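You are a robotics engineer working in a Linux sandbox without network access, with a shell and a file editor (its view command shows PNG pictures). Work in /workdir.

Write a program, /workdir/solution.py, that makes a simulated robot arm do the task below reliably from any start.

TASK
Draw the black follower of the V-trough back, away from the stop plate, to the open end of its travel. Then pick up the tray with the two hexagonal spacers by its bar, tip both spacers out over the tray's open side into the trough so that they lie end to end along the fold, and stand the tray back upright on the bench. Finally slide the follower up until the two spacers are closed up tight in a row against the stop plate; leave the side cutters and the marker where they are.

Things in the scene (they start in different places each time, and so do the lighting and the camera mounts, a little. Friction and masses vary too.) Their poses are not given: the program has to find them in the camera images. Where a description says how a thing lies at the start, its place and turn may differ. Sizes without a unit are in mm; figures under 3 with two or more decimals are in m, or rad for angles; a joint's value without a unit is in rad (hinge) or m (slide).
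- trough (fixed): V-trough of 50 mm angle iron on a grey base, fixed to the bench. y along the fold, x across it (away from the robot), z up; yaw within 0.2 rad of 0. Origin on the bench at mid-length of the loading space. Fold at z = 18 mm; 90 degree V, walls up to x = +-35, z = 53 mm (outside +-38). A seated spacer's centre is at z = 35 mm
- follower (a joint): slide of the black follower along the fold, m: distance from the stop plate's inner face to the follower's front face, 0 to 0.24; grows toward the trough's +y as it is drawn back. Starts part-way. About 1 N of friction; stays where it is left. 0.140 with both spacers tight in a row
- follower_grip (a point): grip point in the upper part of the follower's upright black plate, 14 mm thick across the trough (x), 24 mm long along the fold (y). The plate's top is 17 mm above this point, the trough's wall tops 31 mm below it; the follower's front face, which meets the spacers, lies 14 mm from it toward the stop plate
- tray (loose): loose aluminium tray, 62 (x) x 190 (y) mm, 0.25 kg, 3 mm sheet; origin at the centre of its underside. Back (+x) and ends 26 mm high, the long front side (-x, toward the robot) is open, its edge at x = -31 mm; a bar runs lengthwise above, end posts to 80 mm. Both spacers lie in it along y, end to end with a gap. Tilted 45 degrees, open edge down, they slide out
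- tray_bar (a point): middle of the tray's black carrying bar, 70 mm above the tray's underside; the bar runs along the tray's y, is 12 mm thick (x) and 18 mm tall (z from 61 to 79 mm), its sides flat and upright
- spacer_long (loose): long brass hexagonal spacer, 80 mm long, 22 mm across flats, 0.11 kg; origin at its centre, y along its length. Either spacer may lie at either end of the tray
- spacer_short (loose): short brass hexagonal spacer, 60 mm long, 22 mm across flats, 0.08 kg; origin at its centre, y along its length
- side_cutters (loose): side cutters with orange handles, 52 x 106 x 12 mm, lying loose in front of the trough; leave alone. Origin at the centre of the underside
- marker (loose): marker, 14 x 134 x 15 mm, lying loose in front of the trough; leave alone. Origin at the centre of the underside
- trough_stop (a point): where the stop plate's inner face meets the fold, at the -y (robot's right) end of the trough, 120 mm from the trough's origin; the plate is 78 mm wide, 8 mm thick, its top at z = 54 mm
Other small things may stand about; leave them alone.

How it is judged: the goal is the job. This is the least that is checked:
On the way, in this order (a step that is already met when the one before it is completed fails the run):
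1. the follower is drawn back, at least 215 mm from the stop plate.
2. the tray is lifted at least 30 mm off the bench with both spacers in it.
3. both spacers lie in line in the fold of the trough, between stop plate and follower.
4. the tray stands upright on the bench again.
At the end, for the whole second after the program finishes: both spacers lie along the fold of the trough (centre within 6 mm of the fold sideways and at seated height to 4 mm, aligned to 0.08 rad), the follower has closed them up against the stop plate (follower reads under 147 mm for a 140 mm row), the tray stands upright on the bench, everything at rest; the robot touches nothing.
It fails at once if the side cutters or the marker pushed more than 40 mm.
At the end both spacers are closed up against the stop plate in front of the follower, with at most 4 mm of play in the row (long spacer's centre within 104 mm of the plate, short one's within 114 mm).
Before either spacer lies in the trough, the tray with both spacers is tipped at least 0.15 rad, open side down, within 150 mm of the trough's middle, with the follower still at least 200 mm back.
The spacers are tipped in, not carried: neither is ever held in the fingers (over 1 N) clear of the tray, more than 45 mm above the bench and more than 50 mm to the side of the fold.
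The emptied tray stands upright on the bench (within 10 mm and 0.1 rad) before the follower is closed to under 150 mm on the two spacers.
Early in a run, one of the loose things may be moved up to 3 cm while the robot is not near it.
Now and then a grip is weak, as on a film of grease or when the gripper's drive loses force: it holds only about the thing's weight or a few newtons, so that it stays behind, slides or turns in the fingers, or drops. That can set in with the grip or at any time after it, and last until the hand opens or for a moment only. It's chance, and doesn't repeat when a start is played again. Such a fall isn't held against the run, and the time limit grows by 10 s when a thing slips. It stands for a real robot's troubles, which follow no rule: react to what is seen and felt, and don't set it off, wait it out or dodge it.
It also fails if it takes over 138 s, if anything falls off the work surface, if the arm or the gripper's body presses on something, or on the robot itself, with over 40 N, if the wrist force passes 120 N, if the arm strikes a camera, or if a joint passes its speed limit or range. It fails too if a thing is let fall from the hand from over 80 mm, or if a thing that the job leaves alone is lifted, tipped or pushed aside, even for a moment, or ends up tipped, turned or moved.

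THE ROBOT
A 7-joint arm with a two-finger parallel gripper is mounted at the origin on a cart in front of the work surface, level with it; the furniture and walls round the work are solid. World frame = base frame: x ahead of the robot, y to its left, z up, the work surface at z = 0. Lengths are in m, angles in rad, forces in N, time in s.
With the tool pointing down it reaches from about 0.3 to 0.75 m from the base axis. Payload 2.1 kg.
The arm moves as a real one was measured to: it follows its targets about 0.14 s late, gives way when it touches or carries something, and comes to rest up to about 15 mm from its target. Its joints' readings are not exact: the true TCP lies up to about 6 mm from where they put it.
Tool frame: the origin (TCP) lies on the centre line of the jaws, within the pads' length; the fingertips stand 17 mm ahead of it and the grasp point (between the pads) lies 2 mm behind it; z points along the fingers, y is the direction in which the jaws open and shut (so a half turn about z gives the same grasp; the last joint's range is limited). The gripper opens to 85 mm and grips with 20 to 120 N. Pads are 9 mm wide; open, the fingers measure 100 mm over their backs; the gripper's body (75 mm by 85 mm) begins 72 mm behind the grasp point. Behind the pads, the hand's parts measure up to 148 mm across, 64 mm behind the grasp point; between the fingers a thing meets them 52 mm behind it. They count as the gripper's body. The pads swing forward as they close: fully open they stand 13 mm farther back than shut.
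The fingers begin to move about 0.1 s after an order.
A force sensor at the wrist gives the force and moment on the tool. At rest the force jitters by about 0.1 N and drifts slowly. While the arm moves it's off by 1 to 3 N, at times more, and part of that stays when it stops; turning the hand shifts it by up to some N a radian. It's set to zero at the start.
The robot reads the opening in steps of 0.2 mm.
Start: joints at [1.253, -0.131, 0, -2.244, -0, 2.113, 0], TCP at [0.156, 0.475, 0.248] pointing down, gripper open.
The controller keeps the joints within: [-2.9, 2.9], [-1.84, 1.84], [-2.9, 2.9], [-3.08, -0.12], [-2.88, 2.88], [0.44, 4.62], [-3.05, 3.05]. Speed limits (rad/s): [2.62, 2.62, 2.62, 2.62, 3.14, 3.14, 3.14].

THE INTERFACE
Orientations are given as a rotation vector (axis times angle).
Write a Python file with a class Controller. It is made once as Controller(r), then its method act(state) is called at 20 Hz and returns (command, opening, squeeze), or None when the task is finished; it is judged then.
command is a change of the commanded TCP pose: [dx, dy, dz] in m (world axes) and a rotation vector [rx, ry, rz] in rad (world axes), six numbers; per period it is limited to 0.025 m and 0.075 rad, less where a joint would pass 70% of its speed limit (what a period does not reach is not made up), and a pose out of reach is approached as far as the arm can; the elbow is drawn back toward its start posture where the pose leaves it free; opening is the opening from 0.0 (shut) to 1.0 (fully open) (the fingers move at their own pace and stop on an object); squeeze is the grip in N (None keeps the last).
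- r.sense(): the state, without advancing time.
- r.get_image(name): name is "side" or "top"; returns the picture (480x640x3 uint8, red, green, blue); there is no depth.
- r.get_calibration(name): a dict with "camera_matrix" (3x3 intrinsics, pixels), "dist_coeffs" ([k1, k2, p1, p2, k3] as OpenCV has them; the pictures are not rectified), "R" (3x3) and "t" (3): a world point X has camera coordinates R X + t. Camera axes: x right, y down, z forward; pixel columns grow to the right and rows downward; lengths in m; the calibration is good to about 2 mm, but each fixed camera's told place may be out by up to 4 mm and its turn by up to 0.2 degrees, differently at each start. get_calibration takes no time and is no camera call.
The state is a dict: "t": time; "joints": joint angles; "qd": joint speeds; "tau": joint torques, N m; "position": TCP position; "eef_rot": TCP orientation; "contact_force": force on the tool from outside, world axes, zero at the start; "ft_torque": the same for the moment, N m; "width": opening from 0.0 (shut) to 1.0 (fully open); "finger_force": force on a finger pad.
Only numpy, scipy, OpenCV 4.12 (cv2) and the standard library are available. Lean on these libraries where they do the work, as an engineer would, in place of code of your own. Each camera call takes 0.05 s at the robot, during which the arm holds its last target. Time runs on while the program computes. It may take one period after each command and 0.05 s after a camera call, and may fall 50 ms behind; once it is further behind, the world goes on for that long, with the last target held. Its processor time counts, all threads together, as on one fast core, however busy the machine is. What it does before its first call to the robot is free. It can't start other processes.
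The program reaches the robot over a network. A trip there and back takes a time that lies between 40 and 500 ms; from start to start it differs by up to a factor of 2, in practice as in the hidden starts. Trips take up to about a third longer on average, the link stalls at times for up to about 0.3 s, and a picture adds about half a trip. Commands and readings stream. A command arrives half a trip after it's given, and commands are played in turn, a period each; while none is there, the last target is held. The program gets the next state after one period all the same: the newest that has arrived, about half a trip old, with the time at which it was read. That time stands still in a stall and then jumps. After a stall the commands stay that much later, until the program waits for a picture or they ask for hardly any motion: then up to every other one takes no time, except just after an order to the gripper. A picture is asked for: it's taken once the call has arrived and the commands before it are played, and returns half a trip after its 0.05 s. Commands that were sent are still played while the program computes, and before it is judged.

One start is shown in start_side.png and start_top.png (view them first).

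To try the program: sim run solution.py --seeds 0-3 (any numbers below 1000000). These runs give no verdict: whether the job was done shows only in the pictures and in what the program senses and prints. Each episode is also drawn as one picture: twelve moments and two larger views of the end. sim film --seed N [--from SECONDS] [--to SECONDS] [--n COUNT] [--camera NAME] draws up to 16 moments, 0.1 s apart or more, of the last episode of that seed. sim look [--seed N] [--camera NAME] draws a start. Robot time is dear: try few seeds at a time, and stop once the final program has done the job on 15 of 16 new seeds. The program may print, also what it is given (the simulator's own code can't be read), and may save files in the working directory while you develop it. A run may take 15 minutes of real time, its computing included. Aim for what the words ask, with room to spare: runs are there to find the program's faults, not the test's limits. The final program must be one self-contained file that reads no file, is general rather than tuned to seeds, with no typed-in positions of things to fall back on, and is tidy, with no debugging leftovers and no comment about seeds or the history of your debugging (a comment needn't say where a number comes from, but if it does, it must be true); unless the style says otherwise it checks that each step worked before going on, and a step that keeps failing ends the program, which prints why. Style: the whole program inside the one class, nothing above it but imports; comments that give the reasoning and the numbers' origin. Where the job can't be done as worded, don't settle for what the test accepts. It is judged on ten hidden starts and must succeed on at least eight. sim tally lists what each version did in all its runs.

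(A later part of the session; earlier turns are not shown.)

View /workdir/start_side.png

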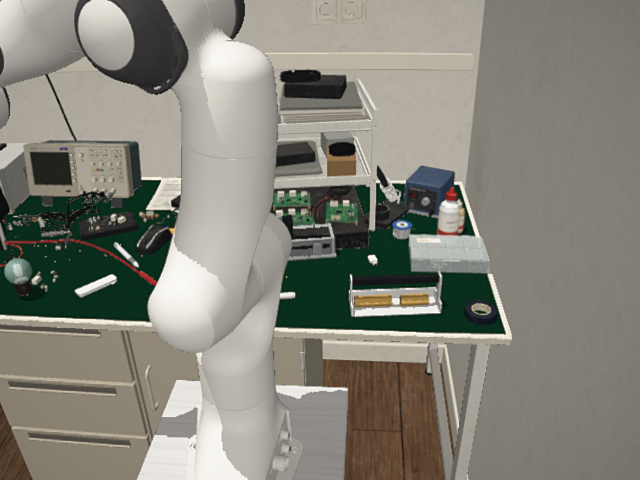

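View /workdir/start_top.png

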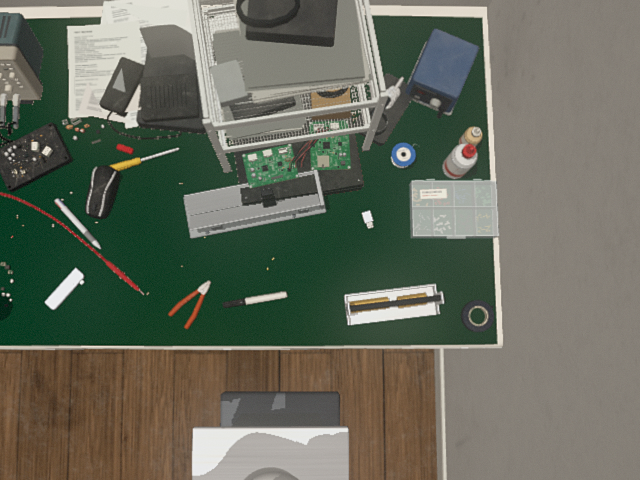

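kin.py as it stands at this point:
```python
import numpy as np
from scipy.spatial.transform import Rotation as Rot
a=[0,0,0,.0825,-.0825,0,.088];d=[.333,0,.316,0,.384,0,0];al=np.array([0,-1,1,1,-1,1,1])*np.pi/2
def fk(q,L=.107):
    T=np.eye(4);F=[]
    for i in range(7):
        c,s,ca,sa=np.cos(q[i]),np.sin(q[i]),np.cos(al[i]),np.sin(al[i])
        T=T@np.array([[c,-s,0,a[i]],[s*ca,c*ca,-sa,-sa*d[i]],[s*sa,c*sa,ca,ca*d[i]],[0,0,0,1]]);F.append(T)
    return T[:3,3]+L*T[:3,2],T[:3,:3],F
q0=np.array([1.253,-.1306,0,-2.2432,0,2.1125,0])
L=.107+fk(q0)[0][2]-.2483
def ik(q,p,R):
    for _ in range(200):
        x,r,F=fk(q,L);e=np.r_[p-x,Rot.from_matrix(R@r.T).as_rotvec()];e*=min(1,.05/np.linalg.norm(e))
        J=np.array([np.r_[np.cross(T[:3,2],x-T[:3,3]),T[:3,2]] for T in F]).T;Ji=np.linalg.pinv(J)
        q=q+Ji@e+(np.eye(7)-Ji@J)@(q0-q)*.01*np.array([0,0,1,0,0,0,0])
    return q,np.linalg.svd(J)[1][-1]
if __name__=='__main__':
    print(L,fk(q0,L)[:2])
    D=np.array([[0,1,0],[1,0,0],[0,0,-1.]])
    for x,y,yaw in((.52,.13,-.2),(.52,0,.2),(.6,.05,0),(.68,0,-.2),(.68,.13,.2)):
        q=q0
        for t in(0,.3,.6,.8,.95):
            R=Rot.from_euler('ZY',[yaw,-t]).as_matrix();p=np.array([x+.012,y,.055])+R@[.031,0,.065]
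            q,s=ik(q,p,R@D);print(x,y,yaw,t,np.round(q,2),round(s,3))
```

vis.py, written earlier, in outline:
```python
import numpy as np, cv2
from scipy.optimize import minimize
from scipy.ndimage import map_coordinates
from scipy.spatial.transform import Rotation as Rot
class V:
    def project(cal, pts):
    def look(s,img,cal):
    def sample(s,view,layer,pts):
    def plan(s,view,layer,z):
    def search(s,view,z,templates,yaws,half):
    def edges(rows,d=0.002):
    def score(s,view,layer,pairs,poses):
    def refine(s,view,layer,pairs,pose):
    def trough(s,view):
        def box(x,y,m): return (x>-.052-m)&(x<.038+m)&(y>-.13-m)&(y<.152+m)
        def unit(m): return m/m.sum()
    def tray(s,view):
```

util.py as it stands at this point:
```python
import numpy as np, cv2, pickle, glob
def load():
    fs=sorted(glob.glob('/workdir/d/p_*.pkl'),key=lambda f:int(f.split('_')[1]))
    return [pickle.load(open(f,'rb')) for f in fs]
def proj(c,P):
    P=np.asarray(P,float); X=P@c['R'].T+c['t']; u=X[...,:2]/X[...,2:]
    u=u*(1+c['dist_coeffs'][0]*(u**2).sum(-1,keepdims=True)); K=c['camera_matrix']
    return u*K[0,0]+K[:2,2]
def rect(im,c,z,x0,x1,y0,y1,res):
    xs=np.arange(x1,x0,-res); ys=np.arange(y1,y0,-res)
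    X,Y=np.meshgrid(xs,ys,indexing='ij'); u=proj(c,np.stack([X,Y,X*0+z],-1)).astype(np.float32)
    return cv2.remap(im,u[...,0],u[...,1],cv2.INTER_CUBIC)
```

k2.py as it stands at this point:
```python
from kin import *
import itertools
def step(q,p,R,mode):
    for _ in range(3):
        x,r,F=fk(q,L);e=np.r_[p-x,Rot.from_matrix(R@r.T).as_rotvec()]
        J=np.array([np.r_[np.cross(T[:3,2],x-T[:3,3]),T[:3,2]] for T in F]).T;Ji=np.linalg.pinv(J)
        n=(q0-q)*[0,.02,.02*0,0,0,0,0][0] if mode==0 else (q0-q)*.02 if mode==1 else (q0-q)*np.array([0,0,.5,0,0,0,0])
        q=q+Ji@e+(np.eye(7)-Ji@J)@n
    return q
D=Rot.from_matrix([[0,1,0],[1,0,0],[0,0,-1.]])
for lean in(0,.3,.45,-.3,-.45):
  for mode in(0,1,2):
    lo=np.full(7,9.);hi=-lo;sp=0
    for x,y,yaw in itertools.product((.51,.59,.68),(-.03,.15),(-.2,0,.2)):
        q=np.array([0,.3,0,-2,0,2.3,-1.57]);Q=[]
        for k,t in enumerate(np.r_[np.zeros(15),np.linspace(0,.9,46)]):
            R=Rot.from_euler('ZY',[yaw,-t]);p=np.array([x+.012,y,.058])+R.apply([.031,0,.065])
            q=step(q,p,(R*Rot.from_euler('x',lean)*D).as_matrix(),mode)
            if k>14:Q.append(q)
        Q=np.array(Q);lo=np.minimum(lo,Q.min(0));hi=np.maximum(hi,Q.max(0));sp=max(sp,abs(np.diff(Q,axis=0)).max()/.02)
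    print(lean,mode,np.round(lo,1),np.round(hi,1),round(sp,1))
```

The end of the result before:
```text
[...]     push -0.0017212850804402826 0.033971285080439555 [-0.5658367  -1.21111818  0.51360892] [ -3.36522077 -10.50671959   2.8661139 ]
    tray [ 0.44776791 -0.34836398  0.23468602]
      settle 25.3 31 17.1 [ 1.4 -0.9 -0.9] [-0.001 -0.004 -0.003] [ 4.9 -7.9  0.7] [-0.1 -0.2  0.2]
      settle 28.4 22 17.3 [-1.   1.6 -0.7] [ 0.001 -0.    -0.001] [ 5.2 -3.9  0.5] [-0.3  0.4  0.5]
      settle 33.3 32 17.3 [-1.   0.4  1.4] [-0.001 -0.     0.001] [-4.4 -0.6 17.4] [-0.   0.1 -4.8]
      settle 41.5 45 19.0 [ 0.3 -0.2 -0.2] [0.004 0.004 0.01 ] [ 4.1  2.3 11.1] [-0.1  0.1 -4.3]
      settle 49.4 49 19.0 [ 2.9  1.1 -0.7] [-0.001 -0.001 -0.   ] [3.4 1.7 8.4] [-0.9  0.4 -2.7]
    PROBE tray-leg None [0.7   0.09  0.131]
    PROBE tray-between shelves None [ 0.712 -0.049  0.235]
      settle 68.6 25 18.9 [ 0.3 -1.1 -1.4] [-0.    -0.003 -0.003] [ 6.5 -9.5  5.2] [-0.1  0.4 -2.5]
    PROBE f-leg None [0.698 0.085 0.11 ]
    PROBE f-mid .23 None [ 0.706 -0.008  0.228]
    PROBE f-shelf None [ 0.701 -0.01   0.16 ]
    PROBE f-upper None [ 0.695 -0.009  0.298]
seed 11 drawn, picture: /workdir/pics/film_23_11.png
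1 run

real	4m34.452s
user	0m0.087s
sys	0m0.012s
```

```bash
cd /workdir; python3 plot.py 219345_1685; python3 - <<'E'
import pickle,numpy as np
from scipy.spatial.transform import Rotation as Rot
L=pickle.load(open('logs/219345_1685.pkl','rb'));S=L['st']
G=Rot.from_euler('x',-.45)*Rot.from_matrix([[0,1,0],[1,0,0],[0,0,-1.]])
for k,s in enumerate(S):
    off=G.inv().apply([.031,0,-.066]) if s['t']<70 else [0,0,.017]
    p=s['position']+Rot.from_rotvec(s['eef_rot']).apply(off)
    if s['t']>50 and p[0]>.69 and k%2==0: print(round(s['t'],1),p.round(3),s['contact_force'].round(1))
print(len(S),S[-1]['t'])
E
```

View /tmp/p.png

```text
54.0 [0.695 0.089 0.131] [-0.6  0.4 -2.8]
54.1 [0.697 0.089 0.131] [-0.8  0.  -2.5]
54.2 [0.699 0.09  0.131] [-1.1  0.4 -2.8]
54.3 [0.7   0.09  0.131] [-1.1  0.4 -2.8]
54.4 [0.702 0.09  0.131] [-1.2  0.4 -2.4]
54.5 [0.705 0.09  0.132] [-0.8  0.5 -2.3]
54.6 [0.711 0.09  0.132] [-0.7 -0.2 -2.2]
54.7 [0.714 0.09  0.132] [-1.1 -0.2 -2.6]
54.8 [0.717 0.09  0.132] [-0.9  0.6 -2.5]
54.9 [0.718 0.09  0.132] [-1.   0.5 -2.9]
55.0 [0.721 0.091 0.132] [-1.1  0.1 -3. ]
55.1 [0.727 0.091 0.132] [-0.7  0.4 -2.5]
55.3 [0.727 0.091 0.131] [-0.9  0.3 -2.6]
55.4 [0.726 0.092 0.13 ] [-0.6  0.3 -2.1]
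55.4 [0.722 0.093 0.126] [-0.   0.3 -2.7]
55.5 [0.713 0.094 0.12 ] [-0.6  0.1 -2.7]
55.6 [0.704 0.094 0.116] [-0.9  0.1 -2.8]
55.7 [0.698 0.094 0.115] [-1.1 -0.1 -3.5]
55.8 [0.692 0.094 0.116] [-1.6  0.9 -3.1]
56.0 [0.693 0.095 0.127] [-0.7  0.1 -3.5]
56.0 [0.695 0.096 0.138] [-0.7  0.  -3.4]
56.1 [0.697 0.097 0.153] [-0.8 -0.3 -3.5]
56.2 [0.699 0.098 0.172] [-1.   0.6 -2.3]
56.4 [0.701 0.098 0.193] [-0.3  0.5 -2.3]
56.5 [0.701 0.098 0.212] [-0.8  0.6 -1.7]
56.6 [0.7   0.098 0.223] [-0.5  0.1 -1.3]
56.6 [0.699 0.098 0.226] [-0.8  0.2 -1.2]
56.7 [0.697 0.095 0.228] [-0.7  1.1 -2.1]
56.8 [0.692 0.084 0.225] [-1.1  1.  -2.9]
56.9 [0.691 0.071 0.223] [-1.7  1.6 -2.9]
57.0 [0.692 0.054 0.222] [-0.8  1.1 -2.8]
57.1 [0.693 0.032 0.222] [-0.5  0.4 -2.6]
57.2 [0.693 0.005 0.223] [-1.2 -0.7 -3.1]
57.4 [ 0.693 -0.016  0.223] [-0.6 -0.8 -3.1]
57.4 [ 0.692 -0.03   0.223] [-1.1 -0.5 -2.7]
57.5 [ 0.69  -0.043  0.223] [-0.7 -0.9 -2.6]
59.6 [ 0.692 -0.05   0.235] [-1.3  0.2 -2.5]
59.7 [ 0.694 -0.05   0.235] [-1.3  0.4 -2.5]
59.8 [ 0.697 -0.05   0.235] [-0.8  0.2 -2.5]
59.9 [ 0.7   -0.05   0.235] [-0.7  0.2 -2.7]
60.0 [ 0.703 -0.05   0.235] [-1.1 -0.1 -2.1]
60.1 [ 0.706 -0.05   0.235] [-0.9  0.5 -2.3]
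60.2 [ 0.709 -0.049  0.235] [-1.3  0.7 -2.6]
60.3 [ 0.712 -0.049  0.235] [-1.   0.8 -2.7]
60.4 [ 0.716 -0.049  0.235] [-0.7  0.4 -2.6]
60.5 [ 0.719 -0.049  0.235] [-0.8  0.5 -2.4]
60.6 [ 0.722 -0.049  0.235] [-0.8  0.5 -2.8]
60.7 [ 0.725 -0.049  0.235] [-0.7  0.7 -2.8]
60.8 [ 0.727 -0.049  0.235] [-0.8  0.2 -2.6]
60.9 [ 0.73  -0.049  0.235] [-0.7  0.2 -2.5]
61.0 [ 0.735 -0.049  0.235] [-0.9  0.2 -2.5]
61.1 [ 0.737 -0.049  0.235] [-0.5  0.2 -2.2]
61.2 [ 0.738 -0.049  0.235] [-0.2  0.1 -2.1]
61.3 [ 0.738 -0.049  0.234] [-0.7  0.  -1.8]
61.4 [ 0.734 -0.048  0.23 ] [ 0.2  0.5 -2.7]
61.5 [ 0.728 -0.048  0.226] [ 0.   0.4 -2.8]
61.6 [ 0.718 -0.047  0.223] [-0.2  0.8 -2.4]
61.7 [ 0.704 -0.047  0.222] [-1.3  0.5 -2.7]
61.8 [ 0.693 -0.046  0.223] [-2.7  0.4 -2.4]
79.6 [0.692 0.085 0.11 ] [-0.8  0.3  0.2]
79.7 [0.695 0.085 0.11 ] [-0.8  0.1  0.1]
79.7 [0.696 0.085 0.11 ] [-1.   0.   0.2]
79.8 [0.699 0.085 0.11 ] [-0.8  0.2  0.4]
80.0 [0.706 0.085 0.111] [-1.   0.   0.7]
80.1 [0.708 0.085 0.111] [-1.   0.2  0.5]
80.2 [0.71  0.085 0.111] [-0.9  0.2  0.6]
80.3 [0.713 0.085 0.111] [-0.8 -0.1  0.3]
80.4 [0.717 0.085 0.111] [-1.2  0.2  0.1]
80.5 [0.721 0.085 0.11 ] [-1.1  0.1  0.3]
80.7 [0.723 0.085 0.11 ] [-0.5  0.3  0. ]
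80.7 [0.724 0.085 0.11 ] [-0.8  0.3  0.2]
80.8 [0.723 0.085 0.11 ] [-0.8 -0.1  0.5]
80.9 [0.721 0.087 0.108] [-0.7 -0.3  0.5]
81.0 [0.705 0.091 0.098] [-0.5  0.3  0.2]
81.2 [0.69  0.092 0.095] [-1.4  0.1  0.2]
85.3 [ 0.692 -0.008  0.228] [-0.9  0.4  0.3]
85.4 [ 0.694 -0.008  0.228] [-1.   0.2 -0. ]
85.5 [ 0.697 -0.008  0.227] [-1.1  0.5 -0.6]
85.6 [ 0.701 -0.008  0.227] [-1.2  0.1  0.3]
85.7 [ 0.704 -0.008  0.228] [-0.9  0.3 -0. ]
85.8 [ 0.708 -0.008  0.228] [-1.1  0.  -0. ]
86.0 [ 0.711 -0.008  0.228] [-0.8  0.3  0.2]
86.0 [ 0.712 -0.008  0.228] [-0.9  0.5  0.5]
86.0 [ 0.713 -0.008  0.228] [-1.2  0.4  0.2]
86.1 [ 0.716 -0.008  0.228] [-1.6  0.3  0. ]
86.3 [ 0.723 -0.008  0.228] [-1.4  0.3  0.5]
86.5 [ 0.726 -0.008  0.227] [-1.2  0.   0.4]
86.6 [ 0.727 -0.009  0.227] [-2.3 -0.3 -0.2]
86.6 [ 0.727 -0.009  0.226] [-2.2 -0.  -0. ]
86.6 [ 0.727 -0.009  0.226] [-2.3 -0.2 -0.3]
86.7 [ 0.726 -0.008  0.225] [-0.4  0.4  0.5]
86.9 [ 0.717 -0.007  0.218] [-0.2  0.1 -0.1]
87.0 [ 0.7   -0.006  0.215] [-0.8 -0.2 -0.1]
90.5 [ 0.691 -0.01   0.159] [-1.6  0.3  0.5]
90.5 [ 0.694 -0.01   0.159] [-1.6  0.1  0.1]
90.6 [ 0.697 -0.01   0.16 ] [-0.9 -0.1  0.3]
90.8 [ 0.701 -0.01   0.16 ] [-1.1  0.5  0.5]
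90.8 [ 0.704 -0.01   0.16 ] [-1.3  0.4  0.2]
90.9 [ 0.705 -0.01   0.16 ] [-1.1  0.2  0.4]
90.9 [ 0.706 -0.01   0.16 ] [-1.   0.4  0.3]
91.0 [ 0.709 -0.01   0.16 ] [-1.1  0.3  0.3]
91.2 [ 0.714 -0.01   0.16 ] [-1.4  0.3  0.2]
91.3 [ 0.718 -0.01   0.16 ] [-0.6  0.3  0.1]
91.4 [ 0.721 -0.009  0.16 ] [-0.8 -0.1  0.3]
91.5 [ 0.723 -0.009  0.159] [-0.5  0.7  0.7]
91.6 [ 0.723 -0.009  0.158] [-0.5  0.6  0.4]
91.8 [ 0.72  -0.009  0.156] [3.  0.2 3.9]
91.8 [ 0.715 -0.009  0.156] [2.1 0.4 3.1]
91.9 [ 0.713 -0.009  0.156] [ 2.1 -0.1  3.2]
91.9 [ 0.704 -0.01   0.154] [-0.6 -0.   1.2]
95.8 [ 0.691 -0.009  0.298] [-1.1 -0.  -0.3]
95.9 [ 0.694 -0.009  0.298] [-0.8  0.1 -0. ]
96.0 [ 0.695 -0.009  0.298] [-0.9 -0.   0.1]
96.0 [ 0.696 -0.009  0.298] [-1.  0.  0.]
96.1 [ 0.699 -0.009  0.298] [-1.3  0.1  0.2]
96.3 [ 0.706 -0.009  0.298] [-1.   0.2  0. ]
96.5 [ 0.709 -0.008  0.298] [-0.7  0.2  0. ]
96.5 [ 0.711 -0.008  0.298] [-10.2   1.1   3.7]
96.6 [ 0.711 -0.008  0.298] [-10.    0.7   2.9]
1875 96.6417
```

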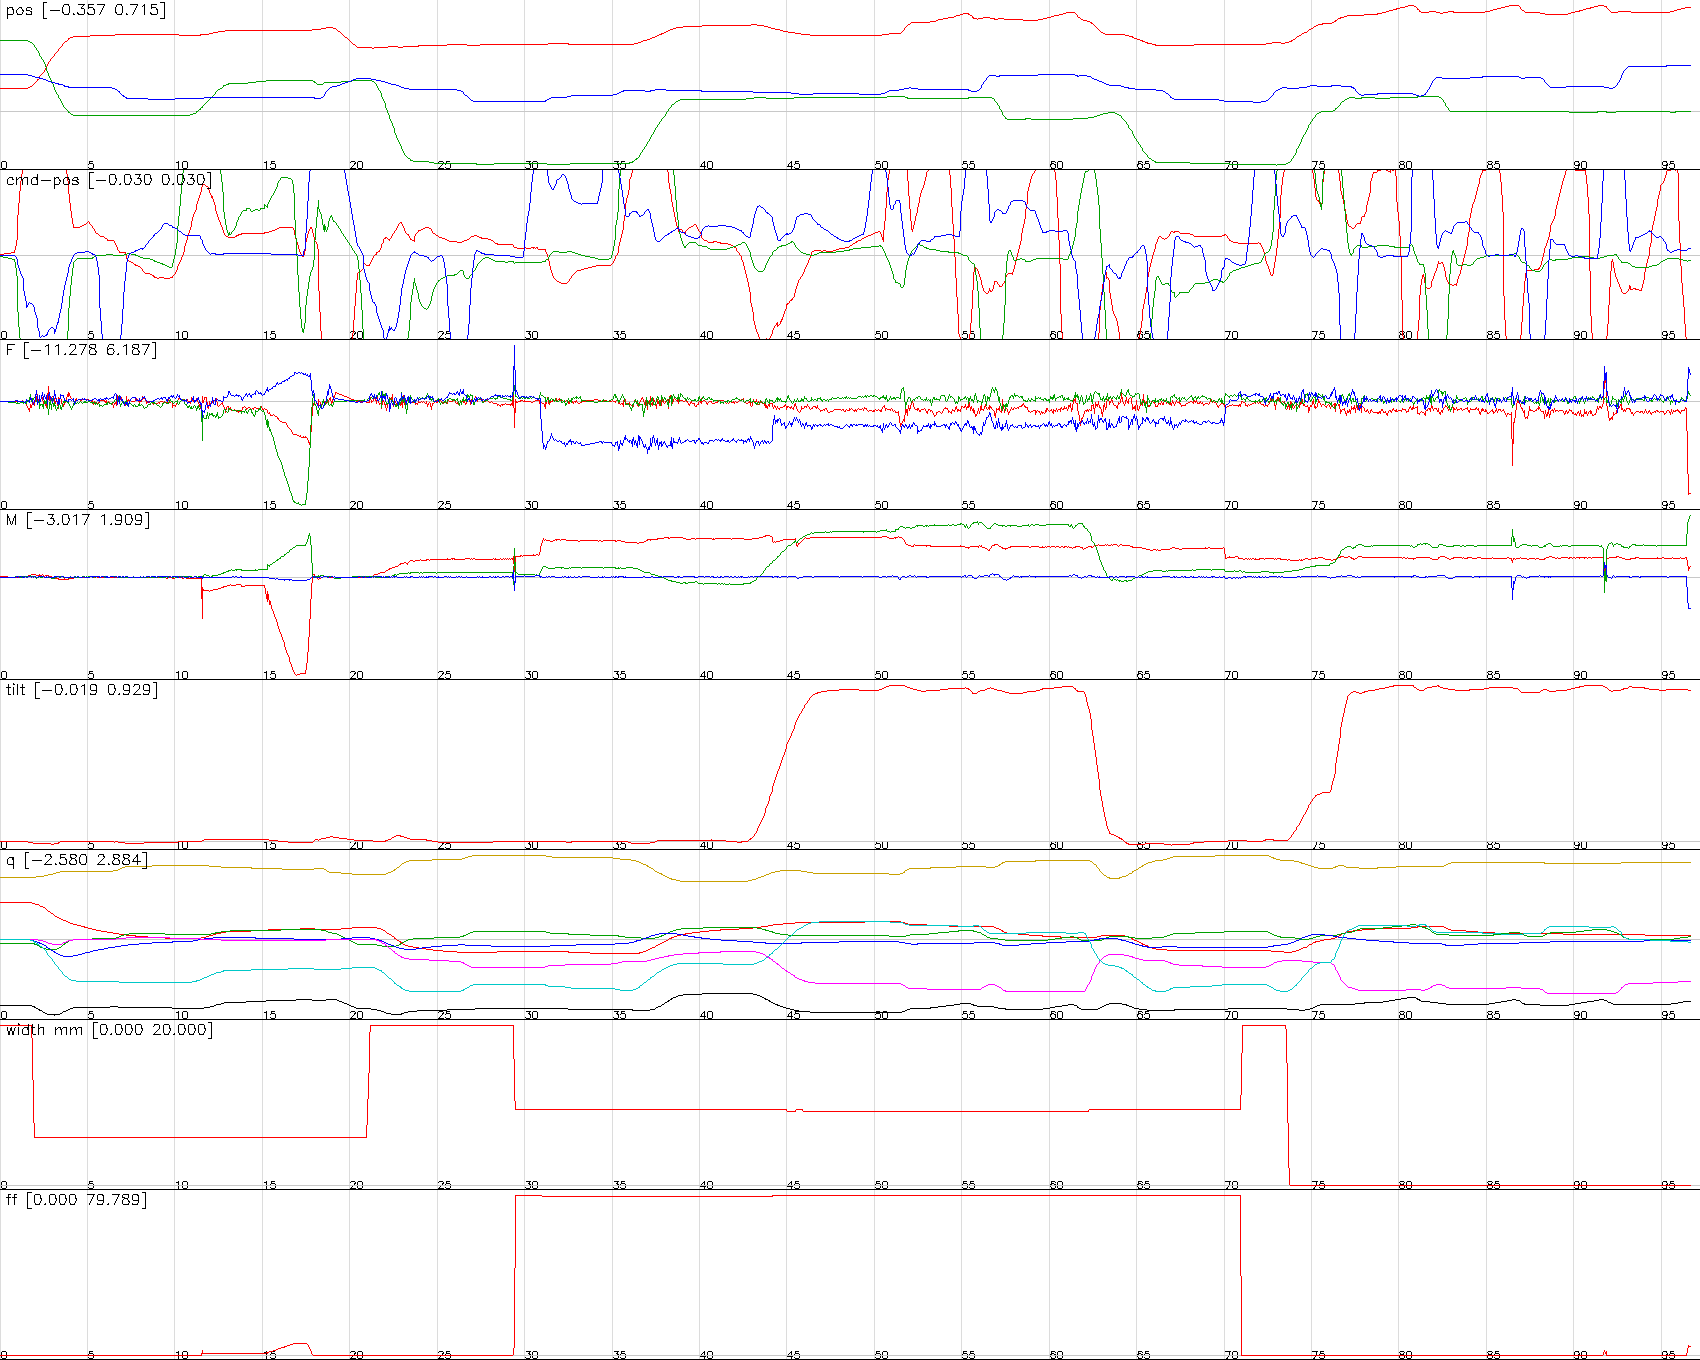

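```bash
cd /workdir; python3 - <<'E'
import pickle,numpy as np
from scipy.spatial.transform import Rotation as Rot
G=Rot.from_euler('x',-.45)*Rot.from_matrix([[0,1,0],[1,0,0],[0,0,-1.]])
for f,q,a,b in(('218900_1569',[.5746,.0311,-.1636],34.8,39.3),('219345_1685',[.5349,.0929,-.1873],42.5,47)):
  Z=Rot.from_euler('z',q[2]).inv()
  for s in pickle.load(open(f'logs/{f}.pkl','rb'))['st'][::3]:
    if a<s['t']<b:
        R=Rot.from_rotvec(s['eef_rot'])*G.inv();e=Z.apply(s['position']+R.apply([-.031,0,-.066])-[q[0],q[1],0])
        print(round(s['t'],1),(e*1e3).round(0),(Z*R).as_euler('xyz').round(3),s['contact_force'].round(1),s['ft_torque'].round(2))
E
cat > clr.py <<'E'
import numpy as np
from scipy.spatial.transform import Rotation as Rot
# hand points in tray-aligned tool frame: x jaw dir, y along bar, z back along tool
H=[]
for h,w,t in((0,13,5),(20,22,12),(45,42,18),(65,58,20),(85,63,20)):
    H+=[(w,s*t,h) for s in(-1,0,1)]
for h,r in[(h,43) for h in range(80,176,16)]+[(h,45) for h in range(176,300,15)]:
    H+=[(r*np.cos(a),r*np.sin(a),h) for a in np.linspace(-1.5,1.5,9)]
for h in(188,200,213): H+=[(81,45,h),(63,63,h),(45,81,h),(60,24,h)]
H=np.array(H)/1000
def rack(leg):
    P=[np.linspace([.687,.092,z],[.733,-.2,z],60) for z in(.14,.15,.16,.285,.295,.305)]+[np.linspace([.687,.092,z],[.80,.11,z],30) for z in(.14,.16,.285,.305,.33)]
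    if leg:P+=[np.linspace([.685,y,.1],[.685,y,.33],40) for y in(.083,.099)]
    return np.vstack(P)
def intrude(P,K):
    d=P[:,None]-K[None];m=np.hypot(d[...,1],d[...,2])<.012
    return d[...,0][m].max() if m.any() else -.1
path=[(0,-.07,.064),(.12,-.035,.064),(.16,-.016,.06),(.25,-.012,.056),(.4,-.006,.052),(.6,0,.05)]
for leg in(0,1):
  K=rack(leg)
  for lean in(.45,.6,.75):
    print('leg',leg,'lean',lean)
    for x in(.63,.65,.67):
        row=[]
        for y in(-.025,0,.03,.06,.09,.12,.15):
          w=-1
          for yaw in(-.2,0,.2):
            Z=Rot.from_euler('z',yaw)
            for a,e,z in path:
                R=Z*Rot.from_euler('y',-a);p=Z.apply([e,0,z])+[x,y,0]+R.apply([.031,0,.066])
                w=max(w,intrude(p+(R*Rot.from_euler('x',-lean)).apply(H),K))
          row.append(round(w*1e3))
        print('  ',x,row)
E
python3 clr.py
```

```text
34.8 [13. -1. 71.] [-0.005 -0.003 -0.004] [-0.2 -0.2 -4.2] [ 1.11 -0.18 -0.  ]
34.9 [13. -1. 71.] [-0.006 -0.004 -0.005] [-0.4 -0.3 -4.3] [ 1.11 -0.15 -0.02]
35.1 [16.  2. 70.] [-0.003 -0.02  -0.009] [ 0.   0.1 -4.4] [ 1.08 -0.15  0.01]
35.3 [18.  5. 67.] [ 0.002 -0.033 -0.013] [ 0.7 -0.2 -3.9] [ 1.09 -0.12 -0.  ]
35.4 [19.  7. 62.] [ 0.006 -0.049 -0.017] [-0.4  0.1 -4.2] [ 1.13 -0.08 -0.01]
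35.5 [20.  7. 60.] [ 0.005 -0.068 -0.018] [ 0.1  0.1 -4.3] [ 1.13 -0.03  0.  ]
35.7 [21.  7. 59.] [ 0.002 -0.111 -0.018] [ 0.1  0.1 -4.2] [1.13 0.07 0.01]
35.9 [21.  6. 58.] [ 0.    -0.147 -0.018] [ 0.5 -0.  -3.8] [ 1.16  0.16 -0.  ]
36.0 [21.  6. 57.] [-0.002 -0.19  -0.018] [-0.   0.3 -3.6] [1.18 0.24 0.01]
36.2 [21.  5. 55.] [-0.005 -0.231 -0.017] [ 0.1  0.4 -4. ] [1.18 0.29 0.02]
36.3 [21.  5. 54.] [-0.007 -0.271 -0.016] [ 0.3  0.2 -3.9] [1.19 0.33 0.02]
36.4 [22.  4. 53.] [-0.01  -0.313 -0.015] [-0.2 -0.4 -2.1] [ 0.95  0.39 -0.01]
36.6 [22.  3. 54.] [-0.013 -0.359 -0.013] [ 0.4 -0.  -1.7] [ 0.95  0.46 -0.01]
36.8 [22.  3. 53.] [-0.015 -0.412 -0.012] [-0.3 -0.1 -1.8] [0.97 0.57 0.  ]
36.9 [21.  2. 51.] [-0.017 -0.461 -0.011] [-0.1 -0.3 -1.9] [ 1.01  0.64 -0.01]
37.1 [21.  2. 49.] [-0.018 -0.513 -0.01 ] [ 0.2  0.4 -1.7] [1.01 0.72 0.  ]
37.2 [21.  2. 49.] [-0.019 -0.543 -0.009] [ 0.2 -0.1 -2.1] [1.03 0.78 0.  ]
37.3 [20.  1. 49.] [-0.021 -0.59  -0.008] [ 0.   0.2 -1.6] [ 1.04  0.84 -0.  ]
37.5 [19.  2. 49.] [-0.02  -0.637 -0.008] [-0.1 -0.3 -1.9] [ 1.05  0.91 -0.01]
37.6 [19.  2. 48.] [-0.017 -0.661 -0.008] [ 0.2 -0.6 -1.5] [ 1.06  0.94 -0.01]
37.8 [19.  3. 47.] [-0.007 -0.711 -0.011] [-0.   0.2 -1.8] [1.06 1.02 0.  ]
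38.0 [18.  2. 46.] [-0.006 -0.743 -0.014] [-0.4  0.1 -1.5] [ 1.05  1.05 -0.01]
38.1 [17.  2. 45.] [-0.006 -0.762 -0.015] [ 0.1 -0.1 -2.3] [1.07 1.08 0.01]
38.2 [18.  2. 46.] [-0.006 -0.782 -0.015] [-0.  -0.3 -1.5] [1.06 1.1  0.  ]
38.4 [17.  2. 46.] [-0.007 -0.813 -0.015] [-0.2 -0.5 -1.6] [ 1.08  1.13 -0.01]
38.6 [17.  2. 46.] [-0.007 -0.831 -0.016] [-0.2  0.1 -2. ] [1.09 1.17 0.  ]
38.7 [16.  2. 46.] [-0.007 -0.846 -0.016] [-0.2 -0.1 -1.8] [1.09 1.19 0.  ]
38.9 [16.  2. 46.] [-0.007 -0.859 -0.017] [-0.2  0.1 -1.7] [1.09 1.2  0.  ]
39.0 [16.  2. 46.] [-0.008 -0.866 -0.016] [-0.1  0.  -1.8] [ 1.09  1.2  -0.  ]
39.2 [16.  3. 46.] [-0.008 -0.868 -0.016] [-0.3  0.1 -2.1] [ 1.1   1.21 -0.  ]
39.2 [16.  3. 46.] [-0.008 -0.869 -0.015] [-0.4 -0.  -1.9] [1.1  1.21 0.  ]
42.5 [11. -1. 71.] [-0.005  0.001 -0.003] [ 0.3  0.1 -4.3] [ 1.17 -0.23 -0.  ]
42.6 [12. -0. 71.] [-0.006 -0.002 -0.001] [ 0.   0.1 -4.3] [ 1.16 -0.2  -0.01]
42.8 [15.  3. 71.] [ 0.    -0.012  0.006] [-0.1  0.2 -4.3] [ 1.15 -0.19 -0.  ]
43.0 [16.  6. 68.] [ 0.007 -0.022  0.008] [-0.5 -0.1 -4. ] [ 1.14 -0.16  0.01]
43.1 [17.  8. 64.] [ 0.01  -0.033  0.006] [ 0.1  0.1 -4.5] [ 1.18 -0.12 -0.  ]
43.2 [18.  9. 60.] [ 0.009 -0.057  0.005] [ 0.3 -0.3 -4.4] [ 1.19 -0.07  0.02]
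43.4 [19.  9. 58.] [ 0.007 -0.095  0.005] [-0.3 -0.2 -4.8] [1.21 0.02 0.01]
43.6 [19.  8. 57.] [ 0.006 -0.132  0.004] [-0.2 -0.1 -4.3] [1.22 0.11 0.01]
43.8 [18.  7. 56.] [ 0.002 -0.178  0.002] [-0.7 -0.2 -4.4] [1.26 0.24 0.01]
43.9 [17.  5. 55.] [-0.003 -0.215  0.001] [-0.8  0.1 -4.3] [1.29 0.31 0.01]
44.0 [17.  3. 55.] [-0.008 -0.248  0.002] [-0.6 -0.2 -4.5] [1.29 0.36 0.02]
44.2 [15.  0. 56.] [-0.014 -0.322  0.003] [-0.4  0.1 -2.8] [ 1.1   0.47 -0.  ]
44.4 [15. -1. 58.] [-0.016 -0.374  0.005] [-0.6  0.  -2.4] [1.08 0.54 0.01]
44.5 [14. -2. 59.] [-0.016 -0.409  0.005] [-0.6  0.4 -2.3] [ 1.08  0.62 -0.  ]
44.6 [13. -2. 58.] [-0.015 -0.439  0.006] [-0.8  0.1 -1.8] [ 1.1   0.67 -0.  ]
44.7 [12. -3. 56.] [-0.014 -0.475  0.006] [-0.6  0.1 -2.6] [1.13 0.75 0.01]
45.0 [12. -3. 55.] [-0.013 -0.557  0.005] [-0.5  0.2 -2.7] [1.15 0.89 0.01]
45.0 [11. -3. 54.] [-0.011 -0.584  0.003] [-0.5  0.5 -2.6] [ 1.15  0.94 -0.01]
45.2 [11. -3. 54.] [-0.008 -0.62   0.001] [-0.7  0.1 -2.4] [1.15 0.98 0.  ]
45.3 [11. -3. 53.] [-0.004 -0.649 -0.001] [-0.8 -0.2 -2.4] [1.14 1.03 0.01]
45.5 [10. -1. 50.] [ 0.008 -0.703 -0.005] [-0.2 -0.  -2.1] [1.18 1.12 0.02]
45.7 [ 9. -1. 49.] [ 0.008 -0.74  -0.006] [-1.1 -0.  -2.2] [ 1.02  1.13 -0.04]
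45.8 [ 9. -0. 49.] [ 0.011 -0.768 -0.008] [-0.9  0.4 -2.7] [ 1.1   1.19 -0.02]
46.0 [ 9. -0. 50.] [ 0.013 -0.789 -0.01 ] [-0.8  0.  -2.5] [1.16 1.24 0.  ]
46.1 [ 9. -0. 50.] [ 0.015 -0.81  -0.012] [-0.5  0.4 -2.4] [1.2  1.28 0.  ]
46.2 [ 8.  0. 51.] [ 0.016 -0.836 -0.014] [-0.6  0.  -2.6] [1.2  1.32 0.  ]
46.4 [ 7. -0. 52.] [ 0.014 -0.863 -0.013] [-0.8  0.5 -3. ] [1.22 1.36 0.01]
46.6 [ 8. -0. 53.] [ 0.012 -0.875 -0.012] [-0.5  0.3 -2.7] [1.22 1.35 0.  ]
46.7 [ 9. -1. 54.] [ 0.01  -0.881 -0.012] [-0.5  0.1 -2.7] [1.21 1.36 0.  ]
46.9 [ 9. -1. 55.] [ 0.009 -0.886 -0.011] [-1.   0.3 -2.6] [1.22 1.38 0.01]
leg 0 lean 0.45
   0.63 [26, 1, -15, -10, -33, -100, -100]
   0.65 [46, 21, 5, 10, -13, -82, -100]
   0.67 [66, 41, 25, 30, 7, -62, -100]
leg 0 lean 0.6
   0.63 [8, -12, -12, -9, -32, -100, -100]
   0.65 [28, 8, 8, 11, -12, -84, -100]
   0.67 [48, 28, 28, 31, 8, -64, -100]
leg 0 lean 0.75
   0.63 [-5, -15, -10, -7, -31, -100, -100]
   0.65 [15, 5, 10, 13, -11, -88, -100]
   0.67 [35, 25, 30, 33, 9, -68, -100]
leg 1 lean 0.45
   0.63 [28, 28, 10, 10, 2, -80, -100]
   0.65 [48, 48, 30, 30, 22, -60, -100]
   0.67 [68, 68, 50, 50, 42, -40, -100]
leg 1 lean 0.6
   0.63 [36, -9, 14, 9, 4, -100, -100]
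   0.65 [56, 11, 34, 29, 24, -84, -100]
   0.67 [76, 31, 54, 49, 44, -64, -100]
leg 1 lean 0.75
   0.63 [17, 4, 17, 12, 1, -100, -100]
   0.65 [37, 24, 37, 32, 21, -88, -100]
   0.67 [57, 44, 57, 52, 41, -68, -100]
```

```bash
cd /workdir; cat > clr.py <<'E'
import numpy as np
from scipy.spatial.transform import Rotation as Rot
H=[]
for h,w,t in((0,15,5),(22,26,10),(30,42,11),(37,54,11),(60,59,11),(84,63,11),(92,55,11)):
    H+=[(w,s*t,h) for s in(-1,0,1)]
for h,r in[(h,42) for h in range(80,176,8)]+[(h,45) for h in range(176,300,8)]:
    H+=[(r*np.cos(a),r*np.sin(a),h) for a in np.linspace(-1.5,1.5,15)]
for h in(188,200,213): H+=[(81,45,h),(72,54,h),(63,63,h),(54,72,h),(45,81,h),(60,24,h),(70,35,h)]
H=np.array(H)/1000
def rack(leg):
    P=[np.linspace([.689,.083,z],[.733,-.2,z],60) for z in(.143,.15,.157,.288,.295,.302)]+[np.linspace([.689,.083,z],[.80,.10,z],30) for z in(.143,.157,.288,.302)]
    if leg:P+=[np.linspace([.685,y,.1],[.685,y,.33],40) for y in(.085,.096)]
    return np.vstack(P)
def intrude(P,K):
    P=P[P[:,0]>.66];
    if not len(P):return -.03
    d=P[:,None]-K[None];m=np.hypot(d[...,1],d[...,2])<.007
    return max(-.03,d[...,0][m].max()) if m.any() else -.03
A=np.arange(0,.8,.06)
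path=[(a,min(.008,-.010+.135*(a-.32)),np.interp(a,[0,.15,.35,.6],[.074,.068,.06,.054])) for a in A]
for leg in(0,1):
  K=rack(leg)
  for lean in(.45,.6,.75):
    print('leg',leg,'lean',lean)
    for x in(.63,.65,.67):
        row=[]
        for y in(-.025,0,.02,.04,.06,.09,.12):
          w=-1
          for yaw in(-.2,0,.2):
            Z=Rot.from_euler('z',yaw)
            for a,e,z in path:
                R=Z*Rot.from_euler('y',-a);p=Z.apply([e,0,z])+[x,y,0]+R.apply([.031,0,.066])
                w=max(w,intrude(p+(R*Rot.from_euler('x',-lean)).apply(H),K))
          row.append(round(w*1e3))
        print('  ',x,row)
E
python3 clr.py; sed -i 's/for lean in(0,.3,.45,-.3,-.45)/for lean in(-.6,-.75)/' k2.py; python3 k2.py
for s in $(seq 20 55); do sim look --seed $s --camera top >/dev/null; cp $(ls -t pics/look* | head -1) d/top_$s.png; done
python3 -c "
import cv2,numpy as np
im=[cv2.putText(cv2.imread(f'd/top_{s}.png')[120:350,130:450].copy(),str(s),(5,220),0,.6,(255,255,255)) for s in range(20,56)]
cv2.imwrite('/tmp/a.png',np.vstack([np.hstack(im[i:i+6]) for i in range(0,36,6)]))"
```

View /tmp/a.png

```text
leg 0 lean 0.45
   0.63 [24, -20, -24, -30, -30, -30, -30]
   0.65 [44, 0, -4, -13, -14, -21, -30]
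   0.67 [64, 20, 16, 7, 6, -1, -30]
leg 0 lean 0.6
   0.63 [-14, -19, -30, -28, -27, -30, -30]
   0.65 [6, 1, -11, -8, -7, -21, -30]
   0.67 [26, 21, 9, 12, 13, -1, -30]
leg 0 lean 0.75
   0.63 [-17, -26, -23, -20, -17, -30, -30]
   0.65 [3, -6, -3, 0, 3, -21, -30]
   0.67 [23, 14, 17, 20, 23, -1, -30]
leg 1 lean 0.45
   0.63 [29, 14, -15, -13, -6, -12, -30]
   0.65 [49, 34, 5, 7, 14, 8, -30]
   0.67 [69, 54, 25, 27, 34, 28, -30]
leg 1 lean 0.6
   0.63 [19, -11, -19, -4, -6, -10, -30]
   0.65 [39, 9, 1, 16, 14, 10, -30]
   0.67 [59, 29, 21, 36, 34, 30, -30]
leg 1 lean 0.75
   0.63 [-7, -15, -8, -1, -2, -12, -30]
   0.65 [13, 5, 12, 19, 18, 8, -30]
   0.67 [33, 25, 32, 39, 38, 28, -30]
-0.6 0 [  0.2  -8.   -0.5  -2.8 -24.8   1.6  -1.3] [41.5  1.  39.9 33.3 -0.4 39.1 50. ] 98.1
-0.6 1 [ 3.000e-01 -1.000e-01 -1.485e+02 -2.800e+00 -2.300e+00  1.700e+00
 -7.930e+01] [ 67.4  37.2  -0.2 156.3 132.2  41.3   0.8] 1996.2
-0.6 2 [ -5.9  -0.   -0.   -2.8 -36.8   1.6  -1.2] [18.5 16.1 10.3 18.  -0.5 20.6 24.6] 724.2
-0.75 0 [   0.3    0.   -15.4 -145.6  -36.   -61.8  -51.7] [ 1.139e+02  8.400e+00 -1.000e-01 -6.000e-01 -5.000e-01  2.600e+00
  7.000e-01] 40.4
-0.75 1 [ -7.2 -20.7 -39.1  -2.7  -5.4   1.5 -13.9] [ 1.2  1.2 -0.3 44.7  6.2 27.1  0.7] 166.9
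-0.75 2 [  0.1   0.  -51.4  -2.7  -2.    1.5  -1.1] [331.6 167.2  34.3 151.8 130.9 127.5 148.1] 4415.4
```

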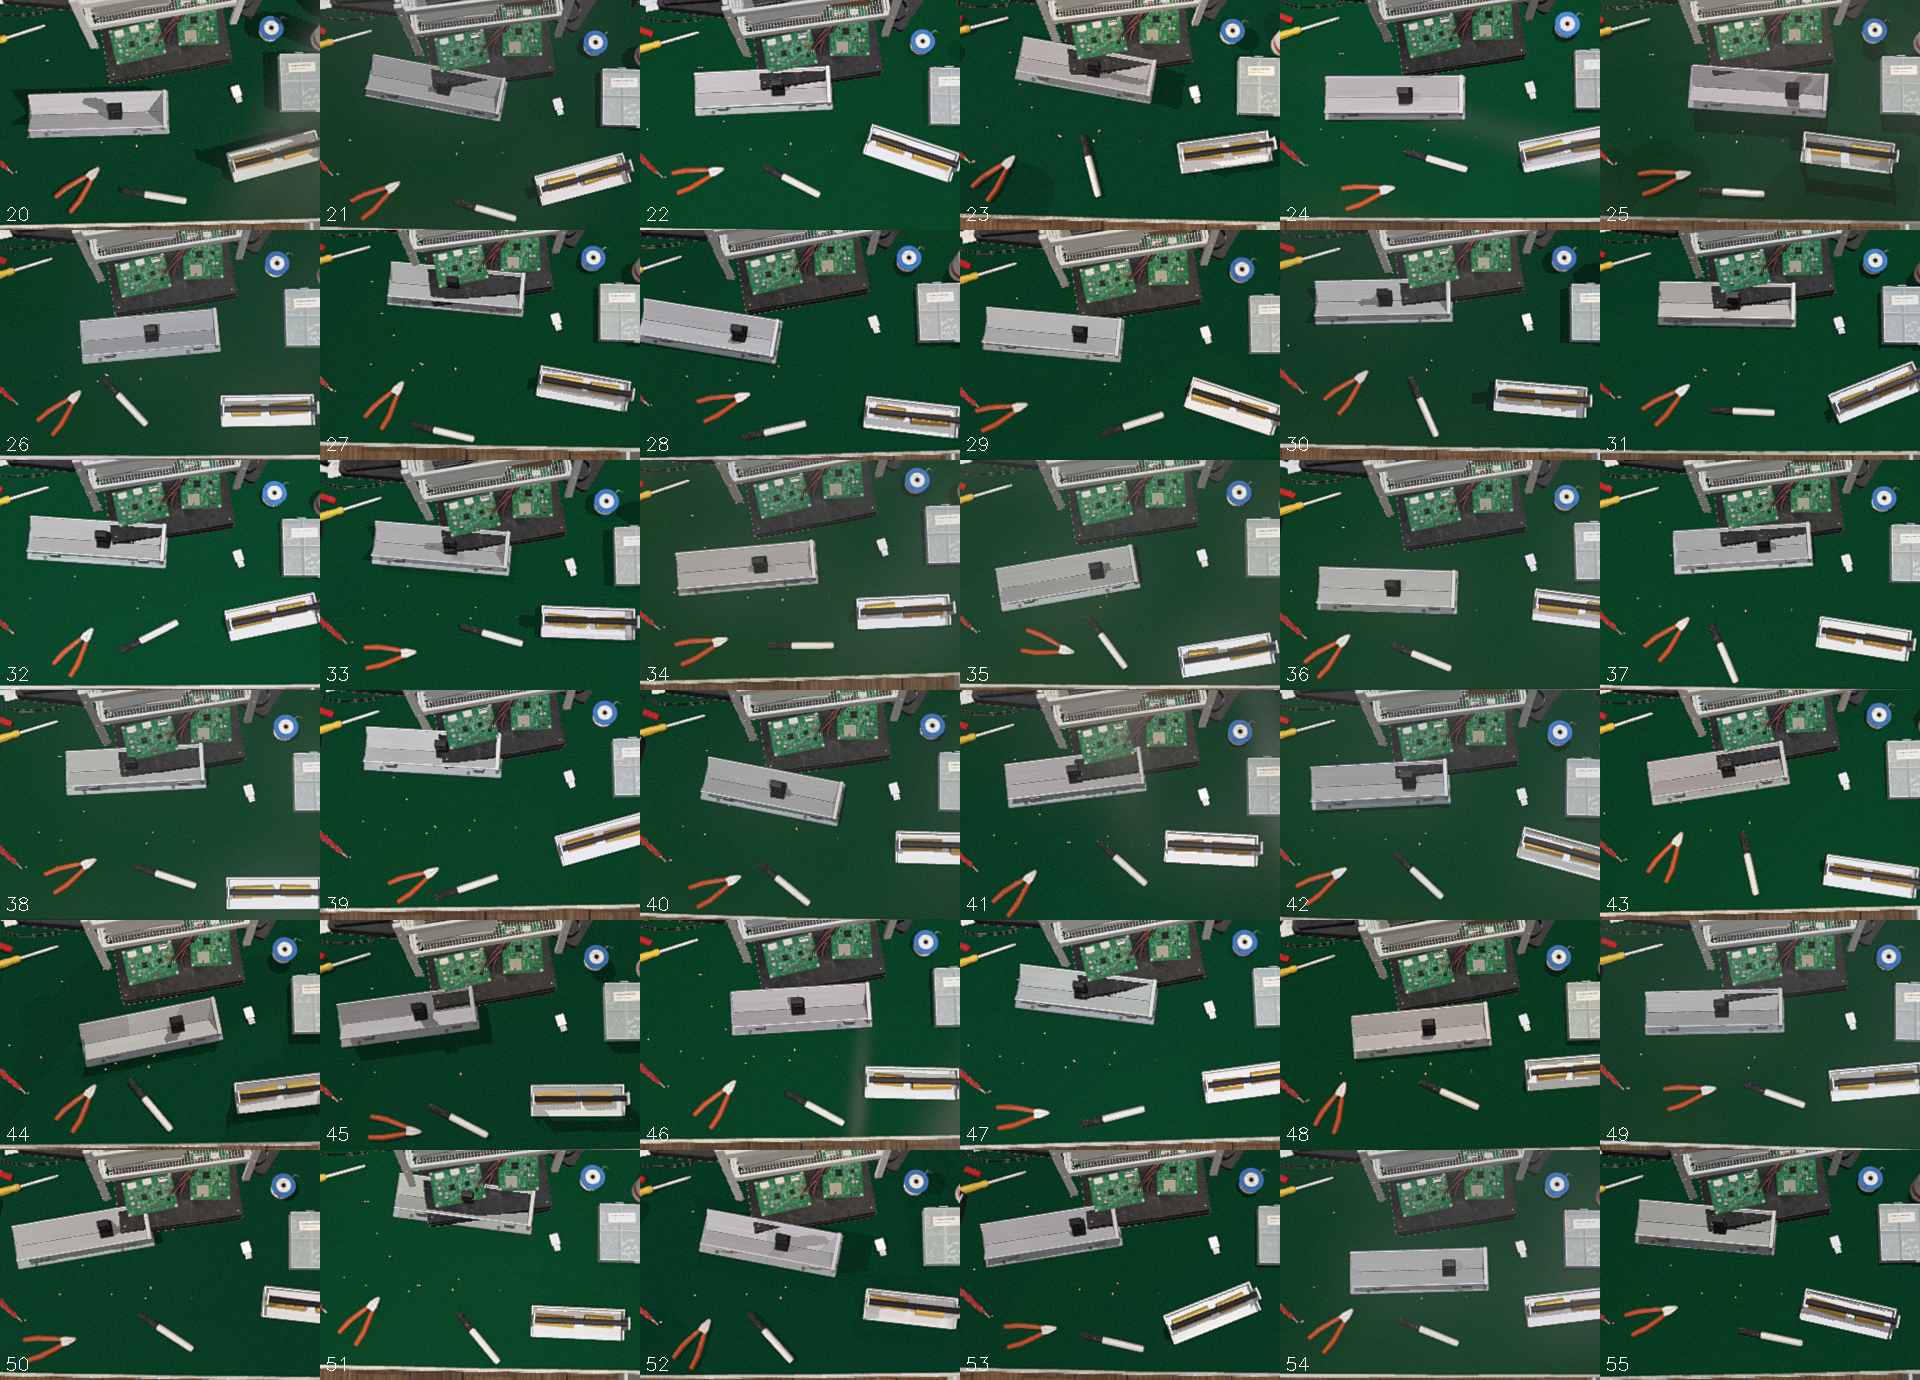

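```bash
cd /workdir; cat > idn.py <<'E'
import pickle,sys,numpy as np
from kin import *
from scipy.optimize import least_squares
def jac(q):
    x,r,F=fk(q,L);return np.array([np.r_[np.cross(T[:3,2],x-T[:3,3]),T[:3,2]] for T in F]).T
for f in sys.argv[1:]:
    Lg=pickle.load(open(f'logs/{f}.pkl','rb'));S=Lg['st'];g=lambda k:np.array([s[k] for s in S])
    C=np.array([c[0] if c else np.zeros(6) for c in Lg['cmd']]);P=g('position');R=Rot.from_rotvec(g('eef_rot'));cp=P[0]+np.cumsum(C[:,:3],0)
    cR=[R[0]]
    for c in C: cR.append(Rot.from_rotvec(c[3:])*cR[-1])
    cR=Rot.concatenate(cR[1:]);Q=g('joints');qd=g('qd');F=g('contact_force');t=g('t')
    lag=min(range(5,25),key=lambda k:np.abs(cp[:-k]-P[k:]).mean())
    sg=np.zeros(7);A=[];b=[]
    for k in range(lag+5,len(S)-5):
        sg=np.where(abs(qd[k])>.015,np.sign(qd[k]),sg)
        v=(cp[k-lag+2]-cp[k-lag-2])/.2
        if np.linalg.norm(v)>.03 or np.linalg.norm(F[k][:2])>2 or F[k][2]>1.5 or t[k]==t[k-1]:continue
        J=jac(Q[k]);e=np.r_[cp[k-lag]-P[k],(cR[k-lag]*R[k].inv()).as_rotvec()]
        W=np.r_[1,1,1,.25,.25,.25][:,None]
        A.append(W*np.hstack([J*sg,-J*(J[2]*F[k][2]*(F[k][2]<-1.2))*1e-3*1e3,J]));b.append(e*W[:,0])
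    A=np.vstack(A);b=np.hstack(b);x=np.linalg.solve(A.T@A+1e-1*np.eye(21),A.T@b)
    print(f,lag,len(b)//6,'rms',(b.reshape(-1,6).std(0)*1e3).round(1),((b-A@x).reshape(-1,6).std(0)*1e3).round(1));print((x.reshape(3,7)*1e3).round(1))
E
python3 idn.py 218900_1569 219345_1685
python3 - <<'E'
from vis import *
from util import *
v=V()
for d in load():
    w=v.look(*d['top']);maps=[v.plan(w,'grey',z) for z in(.163,.307)];best=(-9,)
    u,vv=np.meshgrid(np.arange(-40,41)*.002,np.arange(-80,81)*.002,indexing='ij')
    for a in np.arange(-.3,.31,.03):
        x,y=np.cos(a)*u+np.sin(a)*vv,-np.sin(a)*u+np.cos(a)*vv
        box=lambda m:(x>-m)&(abs(y)<.14+m)&(x<.045)
        on=box(0)&~box(-.006);off=(box(.008)&~box(.002))|(box(-.008)&~box(-.014))
        T=(on/on.sum()-off/off.sum()).astype(np.float32)
        sc=cv2.matchTemplate((maps[0]+maps[1])/2,T,cv2.TM_CCORR);_,m,_,(j,i)=cv2.minMaxLoc(sc)
        if m>best[0]:
            sc[max(0,i-8):i+8,max(0,j-20):j+20]=0;best=(m,.25+(i+40)*.002,-.55+(j+80)*.002,a,sc.max())
    print(np.round(best,3))
E
```

```text
218900_1569 13 504 rms [4.9 3.4 5.8 2.4 2.8 2.1] [4.7 1.9 3.4 1.5 2.3 1.2]
[[  4.    5.5   0.1   5.3   8.8   2.8  14. ]
 [  0.    9.7   7.7 -10.5  13.6  28.9  -0. ]
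 [ -3.2  -7.1   3.1   3.8  -3.8  -6.7   1.1]]
219345_1685 18 1035 rms [5.3 3.5 5.7 1.8 3.5 1.7] [4.4 2.2 3.1 1.5 2.6 1.4]
[[ 3.6  7.3  0.9  6.6  9.5  6.2 12. ]
 [ 0.   9.1  7.3 -3.5 28.   7.7  0. ]
 [-2.7 -1.9  2.6  5.4  0.9 -5.5  0.5]]
[ 0.34   0.71  -0.054  0.15   0.252]
[ 0.342  0.708 -0.058  0.15   0.251]
[ 0.413  0.712 -0.054  0.15   0.31 ]
[ 0.382  0.702 -0.054  0.15   0.284]
[ 0.363  0.704 -0.05   0.15   0.273]
[ 0.357  0.71  -0.058  0.15   0.278]
[ 0.401  0.706 -0.054  0.15   0.299]
[ 0.377  0.708 -0.058  0.15   0.289]
[ 0.377  0.71  -0.056  0.15   0.287]
[ 0.333  0.708 -0.056  0.15   0.254]
[ 0.398  0.714 -0.056  0.15   0.313]
[ 0.358  0.702 -0.056  0.15   0.264]
[ 0.406  0.708 -0.054  0.15   0.307]
[ 0.316  0.71  -0.056  0.15   0.241]
[ 0.33   0.702 -0.032  0.15   0.255]
[ 0.36   0.708 -0.054  0.15   0.28 ]
[ 0.39   0.706 -0.058  0.15   0.285]
[ 0.404  0.704 -0.054  0.15   0.298]
[ 0.343  0.708 -0.052  0.15   0.266]
[ 0.372  0.708 -0.05   0.15   0.281]
```

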